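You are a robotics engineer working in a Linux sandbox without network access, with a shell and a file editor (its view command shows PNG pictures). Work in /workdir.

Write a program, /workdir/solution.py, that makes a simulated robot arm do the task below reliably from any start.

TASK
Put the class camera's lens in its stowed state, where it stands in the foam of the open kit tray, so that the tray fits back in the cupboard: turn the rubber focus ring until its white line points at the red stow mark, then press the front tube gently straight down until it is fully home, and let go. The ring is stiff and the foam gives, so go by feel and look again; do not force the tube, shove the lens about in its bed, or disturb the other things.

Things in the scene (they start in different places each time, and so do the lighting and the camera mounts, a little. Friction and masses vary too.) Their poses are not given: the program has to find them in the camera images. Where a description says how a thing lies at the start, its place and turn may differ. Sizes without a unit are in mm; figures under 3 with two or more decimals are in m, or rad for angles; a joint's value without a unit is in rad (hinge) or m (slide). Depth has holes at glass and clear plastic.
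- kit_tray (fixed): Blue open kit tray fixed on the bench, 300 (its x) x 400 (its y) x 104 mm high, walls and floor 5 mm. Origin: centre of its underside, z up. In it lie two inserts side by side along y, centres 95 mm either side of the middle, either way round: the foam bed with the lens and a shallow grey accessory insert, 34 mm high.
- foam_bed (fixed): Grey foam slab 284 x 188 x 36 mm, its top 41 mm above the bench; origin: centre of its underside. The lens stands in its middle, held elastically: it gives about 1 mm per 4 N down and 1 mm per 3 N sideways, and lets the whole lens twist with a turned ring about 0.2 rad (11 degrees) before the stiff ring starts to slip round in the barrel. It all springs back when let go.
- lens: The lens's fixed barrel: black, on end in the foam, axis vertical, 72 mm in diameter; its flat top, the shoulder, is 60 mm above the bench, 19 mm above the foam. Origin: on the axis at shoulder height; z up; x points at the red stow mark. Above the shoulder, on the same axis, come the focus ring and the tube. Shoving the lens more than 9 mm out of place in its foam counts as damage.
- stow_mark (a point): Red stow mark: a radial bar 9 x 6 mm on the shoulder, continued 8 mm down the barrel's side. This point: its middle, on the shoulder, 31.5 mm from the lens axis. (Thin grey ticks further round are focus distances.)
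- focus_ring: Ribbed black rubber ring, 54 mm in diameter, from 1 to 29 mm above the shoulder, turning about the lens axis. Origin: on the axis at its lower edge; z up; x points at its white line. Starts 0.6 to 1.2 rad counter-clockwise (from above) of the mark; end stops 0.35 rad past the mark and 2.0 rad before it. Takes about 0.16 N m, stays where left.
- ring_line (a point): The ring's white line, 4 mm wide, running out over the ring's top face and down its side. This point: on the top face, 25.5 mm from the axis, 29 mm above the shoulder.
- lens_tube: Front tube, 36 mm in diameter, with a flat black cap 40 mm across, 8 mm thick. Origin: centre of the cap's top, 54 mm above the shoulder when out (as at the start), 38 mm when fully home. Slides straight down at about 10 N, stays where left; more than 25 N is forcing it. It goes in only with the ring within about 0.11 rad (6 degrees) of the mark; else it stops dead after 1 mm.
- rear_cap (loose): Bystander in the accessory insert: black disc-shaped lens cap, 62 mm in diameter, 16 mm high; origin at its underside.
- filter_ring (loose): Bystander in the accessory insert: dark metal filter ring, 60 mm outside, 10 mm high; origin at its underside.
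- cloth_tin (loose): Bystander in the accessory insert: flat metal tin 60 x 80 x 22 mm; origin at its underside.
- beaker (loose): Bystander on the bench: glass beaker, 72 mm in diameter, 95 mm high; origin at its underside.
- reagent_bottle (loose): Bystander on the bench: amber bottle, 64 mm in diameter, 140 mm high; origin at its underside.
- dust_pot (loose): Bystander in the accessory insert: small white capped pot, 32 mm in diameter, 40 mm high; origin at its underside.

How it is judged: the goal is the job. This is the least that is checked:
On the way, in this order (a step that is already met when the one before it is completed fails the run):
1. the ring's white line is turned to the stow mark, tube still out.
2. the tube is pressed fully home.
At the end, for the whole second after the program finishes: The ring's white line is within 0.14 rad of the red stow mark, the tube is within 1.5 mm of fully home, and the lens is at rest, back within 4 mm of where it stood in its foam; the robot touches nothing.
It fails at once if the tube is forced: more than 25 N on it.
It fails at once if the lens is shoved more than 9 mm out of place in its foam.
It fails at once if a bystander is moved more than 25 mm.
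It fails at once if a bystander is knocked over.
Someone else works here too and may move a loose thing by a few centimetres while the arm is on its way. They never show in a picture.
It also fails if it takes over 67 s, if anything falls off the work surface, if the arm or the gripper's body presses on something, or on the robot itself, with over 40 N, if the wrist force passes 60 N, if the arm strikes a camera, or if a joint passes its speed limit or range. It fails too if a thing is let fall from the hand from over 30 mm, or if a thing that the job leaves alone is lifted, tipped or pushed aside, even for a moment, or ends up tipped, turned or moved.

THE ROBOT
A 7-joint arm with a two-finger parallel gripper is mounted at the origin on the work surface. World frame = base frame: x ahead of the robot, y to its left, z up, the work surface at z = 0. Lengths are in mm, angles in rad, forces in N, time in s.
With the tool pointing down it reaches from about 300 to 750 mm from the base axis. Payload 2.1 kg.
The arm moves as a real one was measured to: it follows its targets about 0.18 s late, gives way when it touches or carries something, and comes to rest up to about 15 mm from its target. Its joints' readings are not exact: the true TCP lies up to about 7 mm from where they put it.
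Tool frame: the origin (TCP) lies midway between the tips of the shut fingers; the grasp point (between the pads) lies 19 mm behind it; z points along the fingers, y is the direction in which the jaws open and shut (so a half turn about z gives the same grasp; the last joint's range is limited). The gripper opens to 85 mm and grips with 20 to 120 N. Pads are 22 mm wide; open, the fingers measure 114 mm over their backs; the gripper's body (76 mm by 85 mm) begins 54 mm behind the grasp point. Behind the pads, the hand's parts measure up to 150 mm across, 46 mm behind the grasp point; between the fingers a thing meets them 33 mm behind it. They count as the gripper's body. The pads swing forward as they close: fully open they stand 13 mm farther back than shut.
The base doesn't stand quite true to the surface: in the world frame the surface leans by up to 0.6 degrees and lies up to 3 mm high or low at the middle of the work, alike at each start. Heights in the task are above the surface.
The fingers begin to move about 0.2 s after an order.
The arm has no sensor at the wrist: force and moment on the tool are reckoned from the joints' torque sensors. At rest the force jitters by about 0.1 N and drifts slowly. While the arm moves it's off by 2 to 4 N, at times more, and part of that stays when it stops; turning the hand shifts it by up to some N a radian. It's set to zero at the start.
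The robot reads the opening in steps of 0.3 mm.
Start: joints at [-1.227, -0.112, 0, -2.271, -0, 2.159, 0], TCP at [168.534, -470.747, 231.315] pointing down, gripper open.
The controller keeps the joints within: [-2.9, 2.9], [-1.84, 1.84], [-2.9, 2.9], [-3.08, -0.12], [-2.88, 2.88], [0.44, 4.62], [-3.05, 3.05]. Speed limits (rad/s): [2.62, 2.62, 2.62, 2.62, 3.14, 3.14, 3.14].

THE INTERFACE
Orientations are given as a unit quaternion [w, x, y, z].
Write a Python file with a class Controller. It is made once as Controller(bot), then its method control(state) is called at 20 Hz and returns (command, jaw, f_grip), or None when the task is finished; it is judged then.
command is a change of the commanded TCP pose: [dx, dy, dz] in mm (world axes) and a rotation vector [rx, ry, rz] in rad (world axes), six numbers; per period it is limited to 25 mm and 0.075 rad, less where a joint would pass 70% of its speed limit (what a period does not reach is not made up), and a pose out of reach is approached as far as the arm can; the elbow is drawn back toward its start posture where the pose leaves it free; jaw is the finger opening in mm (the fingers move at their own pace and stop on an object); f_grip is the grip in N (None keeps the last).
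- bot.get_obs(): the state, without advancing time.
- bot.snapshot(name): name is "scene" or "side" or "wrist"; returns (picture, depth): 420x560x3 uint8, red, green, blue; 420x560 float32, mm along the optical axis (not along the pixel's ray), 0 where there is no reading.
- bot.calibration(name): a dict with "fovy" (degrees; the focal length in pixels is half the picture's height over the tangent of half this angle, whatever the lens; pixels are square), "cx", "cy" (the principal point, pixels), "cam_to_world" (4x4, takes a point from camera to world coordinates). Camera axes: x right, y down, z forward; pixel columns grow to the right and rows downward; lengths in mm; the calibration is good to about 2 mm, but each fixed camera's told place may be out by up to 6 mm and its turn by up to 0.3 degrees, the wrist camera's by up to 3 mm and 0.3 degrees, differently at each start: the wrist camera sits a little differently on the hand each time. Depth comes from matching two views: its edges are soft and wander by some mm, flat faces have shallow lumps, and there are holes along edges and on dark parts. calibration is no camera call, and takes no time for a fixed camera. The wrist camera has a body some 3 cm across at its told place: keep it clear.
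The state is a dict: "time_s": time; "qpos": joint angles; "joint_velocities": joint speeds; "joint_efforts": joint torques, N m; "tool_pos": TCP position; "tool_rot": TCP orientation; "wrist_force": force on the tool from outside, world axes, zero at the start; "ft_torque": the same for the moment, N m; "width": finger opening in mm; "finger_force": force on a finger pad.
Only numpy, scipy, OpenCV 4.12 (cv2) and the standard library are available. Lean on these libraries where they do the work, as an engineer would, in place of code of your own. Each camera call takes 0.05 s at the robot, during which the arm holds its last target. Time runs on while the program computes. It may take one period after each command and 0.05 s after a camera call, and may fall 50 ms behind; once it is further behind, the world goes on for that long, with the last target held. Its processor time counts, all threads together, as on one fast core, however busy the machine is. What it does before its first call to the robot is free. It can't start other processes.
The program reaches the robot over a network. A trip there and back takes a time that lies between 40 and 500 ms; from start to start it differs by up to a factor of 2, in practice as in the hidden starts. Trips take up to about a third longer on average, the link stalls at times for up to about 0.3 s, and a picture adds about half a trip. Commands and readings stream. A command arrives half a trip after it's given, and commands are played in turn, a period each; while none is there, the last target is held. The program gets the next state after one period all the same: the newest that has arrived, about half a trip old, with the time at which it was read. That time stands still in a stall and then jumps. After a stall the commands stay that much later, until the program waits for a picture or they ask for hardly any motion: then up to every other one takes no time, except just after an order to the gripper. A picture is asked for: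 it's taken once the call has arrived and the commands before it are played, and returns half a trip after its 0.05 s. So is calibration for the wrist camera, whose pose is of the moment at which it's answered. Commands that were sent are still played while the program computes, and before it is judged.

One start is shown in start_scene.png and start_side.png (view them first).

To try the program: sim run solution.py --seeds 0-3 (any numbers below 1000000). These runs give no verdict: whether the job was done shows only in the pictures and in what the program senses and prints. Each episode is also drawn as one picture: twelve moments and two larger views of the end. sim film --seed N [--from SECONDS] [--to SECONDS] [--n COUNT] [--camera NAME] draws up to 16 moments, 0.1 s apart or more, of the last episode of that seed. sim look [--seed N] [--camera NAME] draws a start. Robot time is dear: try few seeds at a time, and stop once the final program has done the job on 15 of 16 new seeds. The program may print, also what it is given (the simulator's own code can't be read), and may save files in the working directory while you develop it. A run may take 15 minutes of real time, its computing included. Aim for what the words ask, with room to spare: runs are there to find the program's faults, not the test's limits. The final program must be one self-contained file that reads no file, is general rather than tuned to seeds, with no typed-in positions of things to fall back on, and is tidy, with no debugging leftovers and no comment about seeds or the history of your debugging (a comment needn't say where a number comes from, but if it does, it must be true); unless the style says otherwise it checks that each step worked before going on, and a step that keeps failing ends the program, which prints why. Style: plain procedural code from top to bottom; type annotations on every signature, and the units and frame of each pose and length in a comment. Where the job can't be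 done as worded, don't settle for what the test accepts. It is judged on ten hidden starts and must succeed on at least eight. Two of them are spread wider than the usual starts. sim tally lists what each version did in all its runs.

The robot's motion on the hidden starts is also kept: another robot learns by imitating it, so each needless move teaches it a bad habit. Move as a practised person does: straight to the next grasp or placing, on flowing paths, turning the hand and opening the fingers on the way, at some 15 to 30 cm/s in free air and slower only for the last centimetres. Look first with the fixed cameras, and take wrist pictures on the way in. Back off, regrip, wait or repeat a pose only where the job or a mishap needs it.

View /workdir/start_scene.png

View /workdir/start_side.png

```bash
cd /workdir; ls -la; sim --help; sim run --help; sim look --help; sim film --help; python3 -V; nproc
```

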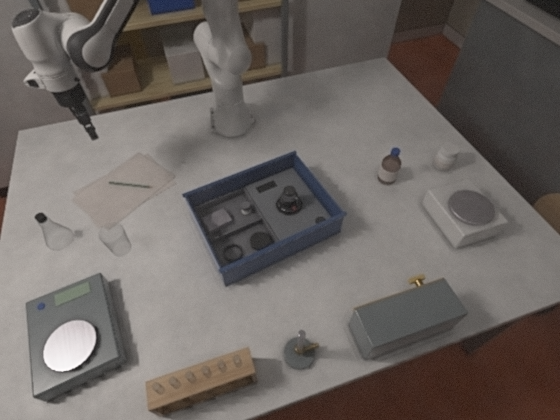

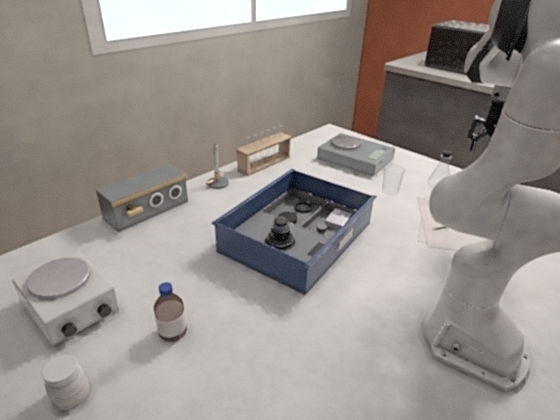

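```text
total 620
drwxr-xr-x  3 agent agent   4096 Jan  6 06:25 .
drwxr-xr-x 23 root  root    4096 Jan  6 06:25 ..
drwxr-xr-x  2 agent agent   4096 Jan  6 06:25 pics
-rw-r--r--  1 agent agent 312748 Jan  1  1970 start_scene.png
-rw-r--r--  1 agent agent 306566 Jan  1  1970 start_side.png
usage: sim [-h] {run,look,film,tally} ...

positional arguments:
  {run,look,film,tally}

options:
  -h, --help            show this help message and exit
usage: sim run [-h] [--seeds SEEDS] [--film] program

positional arguments:
  program

options:
  -h, --help     show this help message and exit
  --seeds SEEDS
  --film
usage: sim look [-h] [--seed SEED] [--camera CAMERA]

options:
  -h, --help       show this help message and exit
  --seed SEED
  --camera CAMERA
usage: sim film [-h] [--seed SEED] [--from START] [--to STOP] [--n N]
                [--camera CAMERA]

options:
  -h, --help       show this help message and exit
  --seed SEED
  --from START
  --to STOP
  --n N
  --camera CAMERA
Python 3.13.15
4
```

```bash
cd /workdir; mkdir -p dev data; cat > dev/grab.py <<'E'
import numpy as np, pickle, time, os
class Controller:
    def __init__(s, bot):
        s.bot=bot
        d={}
        d['obs']=bot.get_obs()
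        for n in ('scene','side','wrist'):
            d[n]=bot.snapshot(n); d[n+'_cal']=bot.calibration(n)
            print(n, d[n+'_cal'], bot.get_obs()['time_s'])
        print(d['obs'])
        k=len([f for f in os.listdir('/workdir/data') if f.startswith('start')])
        pickle.dump(d,open(f'/workdir/data/start{k}_{os.getpid()}.pkl','wb'))
    def control(s,state):
        return None
E
sim run dev/grab.py --seeds 0-1; ls data pics; sim look --seed 1 --camera wrist
```

```text
seed 0: ran (2.69 s)
  peaks (forces smoothed over 0.04 s; joint_speed as a share of its limit): {'wrist_N': 0.12, 'joint_speed': 0.0}
  printed:
    scene {'fovy': 61.02644119838527, 'cx': 275.07050863154893, 'cy': 207.08890621948308, 'cam_to_world': array([[ 3.04236947e-01,  7.86141377e-01, -5.37979197e-01,
             1.13041917e+03],
           [ 9.52582620e-01, -2.48035065e-01,  1.76252540e-01,
            -1.69824251e+02],
           [ 5.12170930e-03, -5.66092168e-01, -8.24326043e-01,
             9.88449849e+02],
           [ 0.00000000e+00,  0.00000000e+00,  0.00000000e+00,
             1.00000000e+00]])} 0.2583
    side {'fovy': 53.94982799199529, 'cx': 276.75807074367407, 'cy': 216.1458213991997, 'cam_to_world': array([[-7.35413132e-01, -3.68050947e-01,  5.68951691e-01,
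            -1.24085448e+02],
           [-6.77523933e-01,  3.85320976e-01, -6.26489477e-01,
             7.59125938e+02],
           [ 1.13510247e-02, -8.46206976e-01, -5.32733431e-01,
             7.28475744e+02],
           [ 0.00000000e+00,  0.00000000e+00,  0.00000000e+00,
             1.00000000e+00]])} 0.675
    wrist {'fovy': 61.006985291686554, 'cx': 277.41645934527054, 'cy': 210.06934628688543, 'cam_to_world': array([[ 9.41172759e-01,  3.23098754e-01,  9.90001671e-02,
             1.66059885e+02],
           [ 3.37925670e-01, -8.99631995e-01, -2.76529412e-01,
            -3.92553233e+02],
           [-2.82590577e-04,  2.93716647e-01, -9.55892489e-01,
             3.75034673e+02],
           [ 0.00000000e+00,  0.00000000e+00,  0.00000000e+00,
             1.00000000e+00]])} 1.2833
    {'time_s': 0.0, 'qpos': array([-1.22700224e+00, -1.12785384e-01,  4.26977207e-05, -2.27011431e+00,
           -1.54319814e-07,  2.15907265e+00,  4.80966540e-06]), 'joint_velocities': array([-0.00090074,  0.00027341, -0.00102082, -0.00025854,  0.00047867,
            0.0005834 , -0.00067572]), 'joint_efforts': array([ -0.12199972, -26.48557031,  -0.24882847,  22.64216443,
             0.65904081,   2.33623094,   0.10552642]), 'tool_pos': array([ 168.6790054 , -471.09383782,  232.20761539]), 'tool_rot': array([ 5.03959345e-04,  8.17647865e-01, -5.75717994e-01,  7.11456786e-04]), 'wrist_force': array([0., 0., 0.]), 'ft_torque': array([-0.00443074, -0.00286597, -0.00666453]), 'finger_force': 0.0, 'width': 85.344}
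seed 1: ran (2.62 s)
  peaks (forces smoothed over 0.04 s; joint_speed as a share of its limit): {'wrist_N': 0.12, 'joint_speed': 0.0}
  printed:
    scene {'fovy': 61.02644119838527, 'cx': 275.07050863154893, 'cy': 207.08890621948308, 'cam_to_world': array([[ 3.44027028e-01,  7.61773773e-01, -5.48950019e-01,
             1.13339468e+03],
           [ 9.38924537e-01, -2.74034175e-01,  2.08148950e-01,
            -1.91258099e+02],
           [ 8.13134550e-03, -5.87031506e-01, -8.09523250e-01,
             9.50100186e+02],
           [ 0.00000000e+00,  0.00000000e+00,  0.00000000e+00,
             1.00000000e+00]])} 0.2667
    side {'fovy': 53.94982799199529, 'cx': 276.75807074367407, 'cy': 216.1458213991997, 'cam_to_world': array([[-7.52020825e-01, -3.41696616e-01,  5.63656014e-01,
            -1.24587167e+02],
           [-6.58769786e-01,  4.18259240e-01, -6.25365155e-01,
             7.73462391e+02],
           [-2.20691789e-02, -8.41607171e-01, -5.39639066e-01,
             7.42884368e+02],
           [ 0.00000000e+00,  0.00000000e+00,  0.00000000e+00,
             1.00000000e+00]])} 0.6
    wrist {'fovy': 61.006985291686554, 'cx': 277.41645934527054, 'cy': 210.06934628688543, 'cam_to_world': array([[ 9.41172792e-01,  3.23098691e-01,  9.90000557e-02,
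             1.66060960e+02],
           [ 3.37925577e-01, -8.99632093e-01, -2.76529206e-01,
            -3.92552993e+02],
           [-2.82597355e-04,  2.93716416e-01, -9.55892560e-01,
             3.75033649e+02],
           [ 0.00000000e+00,  0.00000000e+00,  0.00000000e+00,
             1.00000000e+00]])} 1.2
    {'time_s': 0.0, 'qpos': array([-1.22699918e+00, -1.12782585e-01,  3.84386272e-05, -2.27011735e+00,
            7.08401525e-07,  2.15908072e+00, -1.22681572e-06]), 'joint_velocities': array([-7.74547759e-04,  5.93886154e-04,  6.25558090e-04,  4.87984129e-04,
            5.86989708e-04, -7.16163593e-05, -4.28492605e-04]), 'joint_efforts': array([ -0.1213409 , -26.48066801,  -0.24647176,  22.64800006,
             0.66340772,   2.33811376,   0.10544967]), 'tool_pos': array([ 168.67887921, -471.09461865,  232.20554968]), 'tool_rot': array([ 5.04116908e-04,  8.17649125e-01, -5.75716203e-01,  7.12715161e-04]), 'wrist_force': array([0., 0., 0.]), 'ft_torque': array([ 0.00657663, -0.01504702,  0.00445181]), 'finger_force': 0.0, 'width': 85.344}
2 run
data:
start0_868.pkl
start1_867.pkl

pics:
picture: /workdir/pics/look_1.png
```

```bash
cd /workdir; sim run dev/grab.py --seeds 2-7 | grep seed; ls data pics; cat > dev/v.py <<'E'
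import pickle,glob,cv2,numpy as np
fs=sorted(glob.glob('data/start*'))
rows=[]
for f in fs:
    d=pickle.load(open(f,'rb'))
    rows.append(np.hstack([d['scene'][0],d['side'][0]]))
im=np.vstack([np.hstack(rows[i:i+2]) for i in range(0,len(rows),2)])
cv2.imwrite('pics/all.png',im[...,::-1])
E
python3 dev/v.py
```

View /workdir/pics/all.png

View /workdir/pics/look_1.png

```text
seed 2: ran (2.97 s)
seed 3: ran (2.88 s)
seed 4: ran (2.68 s)
seed 5: ran (3.18 s)
seed 6: ran (2.57 s)
seed 7: ran (2.97 s)
data:
start0_868.pkl
start1_867.pkl
start2_1217.pkl
start3_1219.pkl
start4_1218.pkl
start5_1216.pkl
start6_1772.pkl
start7_1775.pkl

pics:
look_1.png
```

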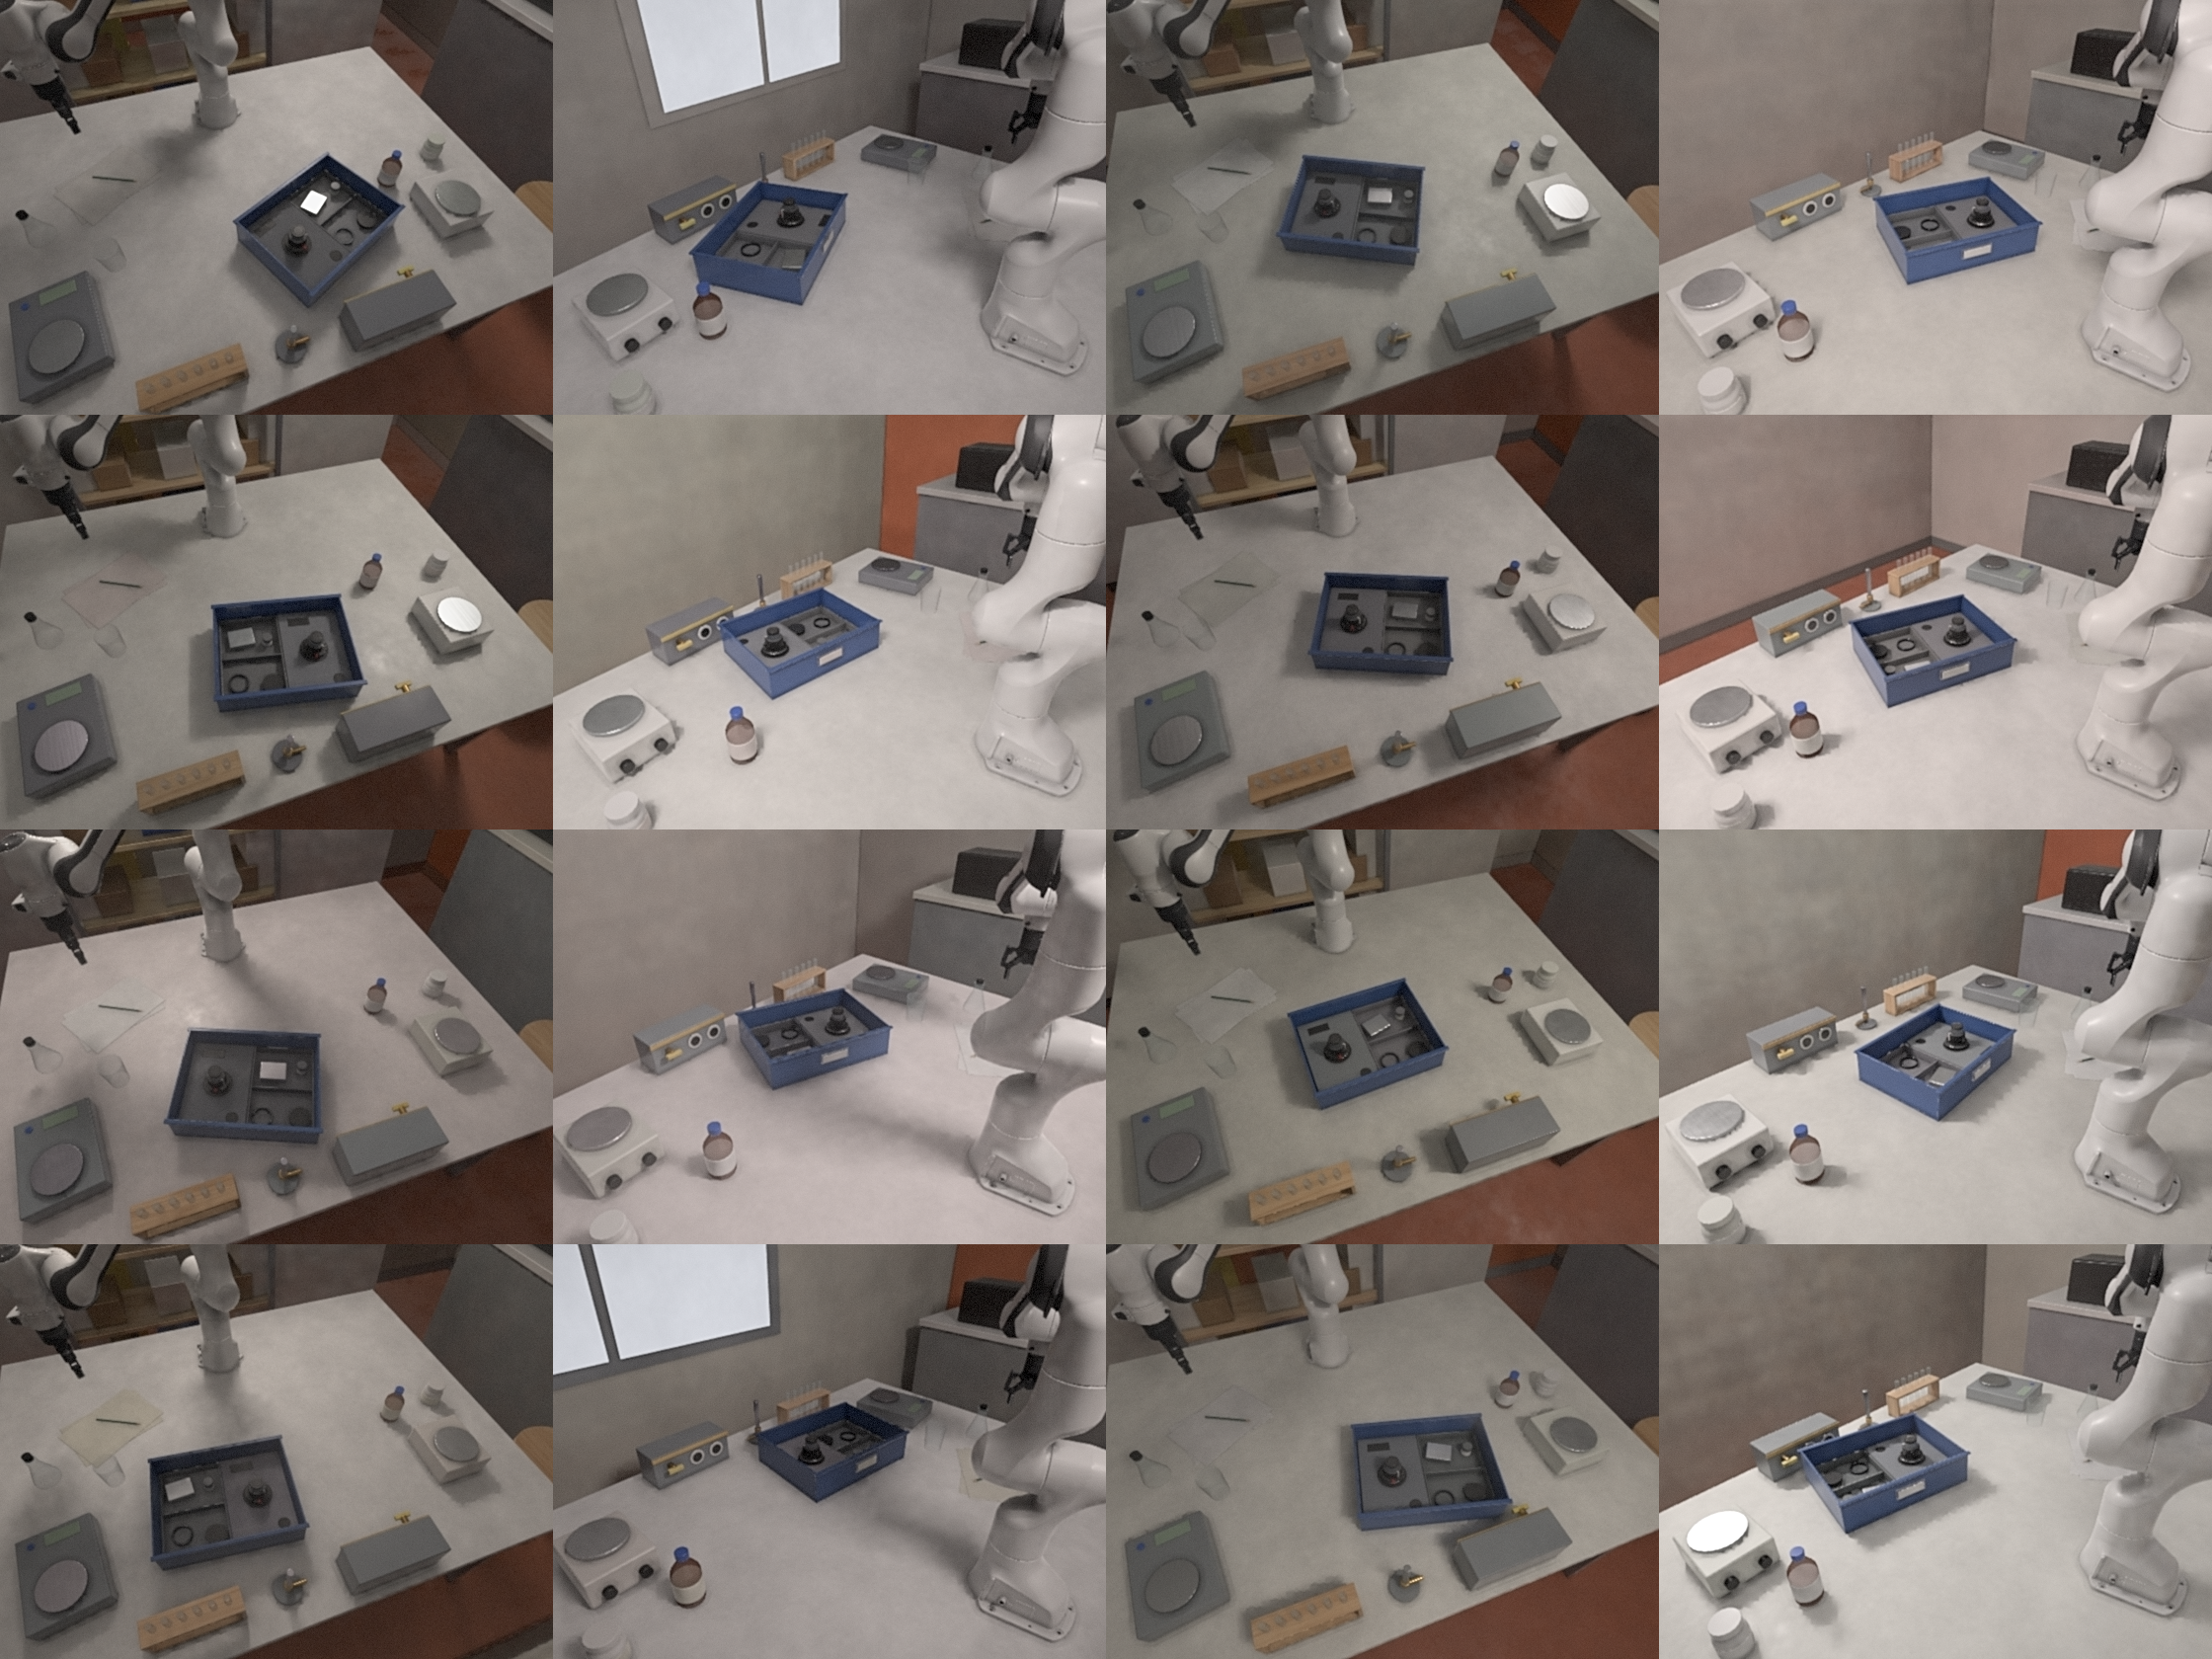

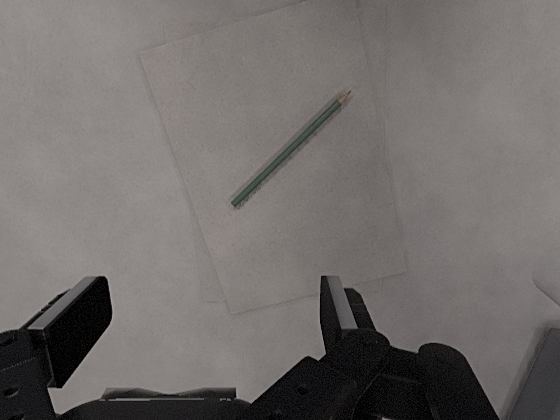

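```bash
cd /workdir; cat > dev/v2.py <<'E'
import pickle,glob,cv2,numpy as np
def cloud(depth,cal):
    f=210/np.tan(np.radians(cal['fovy'])/2)
    v,u=np.mgrid[:420,:560]
    P=np.dstack([(u-cal['cx'])/f*depth,(v-cal['cy'])/f*depth,depth])
    T=cal['cam_to_world']
    return P@T[:3,:3].T+T[:3,3]
fs=sorted(glob.glob('data/start*'))
rows=[]
for f in fs:
    d=pickle.load(open(f,'rb'))
    r=[]
    for n in ('scene','side'):
        im,dep=d[n];P=cloud(dep,d[n+'_cal'])
        hsv=cv2.cvtColor(im,cv2.COLOR_RGB2HSV)
        blue=(abs(hsv[...,0].astype(int)-112)<12)&(hsv[...,1]>80)&(dep>0)&(P[...,2]>20)&(P[...,2]<130)&(P[...,0]>150)
        vv,uu=np.nonzero(blue); cu,cv=int(np.median(uu)),int(np.median(vv))
        sl=np.s_[cv-70:cv+70,cu-90:cu+90]
        h=cv2.applyColorMap(np.clip(P[...,2]*2,0,255).astype(np.uint8),cv2.COLORMAP_JET);h[dep==0]=0
        r+= [cv2.resize(np.clip(im[sl][...,::-1]*1.8,0,255).astype(np.uint8),None,fx=3,fy=3,interpolation=cv2.INTER_CUBIC),cv2.resize(h[sl],None,fx=3,fy=3,interpolation=cv2.INTER_NEAREST)]
    rows.append(np.hstack(r))
cv2.imwrite('pics/a.png',np.vstack(rows[:4]));cv2.imwrite('pics/b.png',np.vstack(rows[4:]))
E
python3 dev/v2.py
```

View /workdir/pics/a.png

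View /workdir/pics/b.png

```text
Traceback (most recent call last):
  File "/workdir/dev/v2.py", line 20, in <module>
    r+= [cv2.resize(np.clip(im[sl][...,::-1]*1.8,0,255).astype(np.uint8),None,fx=3,fy=3,interpolation=cv2.INTER_CUBIC),cv2.resize(h[sl],None,fx=3,fy=3,interpolation=cv2.INTER_NEAREST)]
         ~~~~~~~~~~^^^^^^^^^^^^^^^^^^^^^^^^^^^^^^^^^^^^^^^^^^^^^^^^^^^^^^^^^^^^^^^^^^^^^^^^^^^^^^^^^^^^^^^^^^^^^^^^^^^
cv2.error: OpenCV(4.12.0) /io/opencv/modules/imgproc/src/resize.cpp:4208: error: (-215:Assertion failed) !ssize.empty() in function 'resize'
```

```text
The path /workdir/pics/a.png does not exist. Please provide a valid path.
```

```text
The path /workdir/pics/b.png does not exist. Please provide a valid path.
```

```bash
cd /workdir; sed -i 's/&(P\[...,0\]>150)/\&(P[...,0]>150)\&(P[...,0]<900)\&(abs(P[...,1])<500)/; s/cu,cv=int(np.median(uu)),int(np.median(vv))/cu,cv=int(np.median(uu)),int(np.median(vv));print(f,n,len(uu),cu,cv,np.percentile(hsv[blue],[5,50,95],axis=0).T.tolist())/' dev/v2.py; python3 dev/v2.py
```

```text
data/start0_868.pkl scene 1982 338 193 [[110.0, 111.0, 113.0], [90.0, 118.0, 167.0], [27.0, 42.0, 52.0]]
data/start0_868.pkl side 5395 204 254 [[111.0, 112.0, 113.0], [87.0, 100.0, 137.0], [61.0, 87.0, 102.0]]
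data/start1_867.pkl scene 395 196 217 [[111.0, 111.0, 113.0], [81.0, 83.0, 92.29999999999995], [51.0, 71.0, 90.0]]
data/start1_867.pkl side 5060 302 222 [[111.0, 112.0, 112.0], [85.0, 98.0, 130.0], [83.0, 110.0, 131.0]]
data/start2_1217.pkl scene 2258 286 199 [[111.0, 112.0, 114.0], [82.0, 107.0, 159.0], [27.0, 46.0, 89.0]]
data/start2_1217.pkl side 4389 253 214 [[111.0, 112.0, 113.0], [82.0, 102.0, 131.0], [87.0, 112.0, 134.0]]
data/start3_1219.pkl scene 1518 269 171 [[111.0, 113.0, 114.0], [82.0, 99.0, 150.0], [26.0, 42.0, 69.14999999999986]]
data/start3_1219.pkl side 2404 275 206 [[111.0, 112.0, 114.0], [91.0, 108.0, 131.8499999999999], [55.0, 78.0, 108.0]]
data/start4_1218.pkl scene 1 319 300 [[112.0, 112.0, 112.0], [87.0, 87.0, 87.0], [56.0, 56.0, 56.0]]
data/start4_1218.pkl side 1483 241 182 [[111.0, 112.0, 114.0], [82.0, 95.0, 105.0], [58.0, 82.0, 92.0]]
data/start5_1216.pkl scene 2116 262 179 [[109.0, 110.0, 113.0], [83.0, 117.0, 141.0], [35.0, 71.0, 90.0]]
data/start5_1216.pkl side 4174 261 222 [[111.0, 112.0, 113.0], [81.0, 96.0, 134.0], [56.0, 116.0, 139.0]]
data/start6_1772.pkl scene 180 159 227 [[111.0, 113.0, 115.0], [81.0, 92.0, 138.04999999999998], [19.0, 34.0, 42.04999999999998]]
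data/start6_1772.pkl side 2690 281 188 [[110.0, 112.0, 113.0], [83.0, 112.0, 167.0], [25.0, 54.0, 75.0]]
data/start7_1775.pkl scene 1543 318 188 [[110.0, 111.0, 112.0], [81.10000000000001, 95.0, 106.89999999999986], [55.0, 78.0, 91.89999999999986]]
data/start7_1775.pkl side 3592 216 208 [[110.0, 111.0, 113.0], [82.0, 97.0, 133.0], [52.0, 80.0, 111.0]]
```

View /workdir/pics/a.png

View /workdir/pics/b.png

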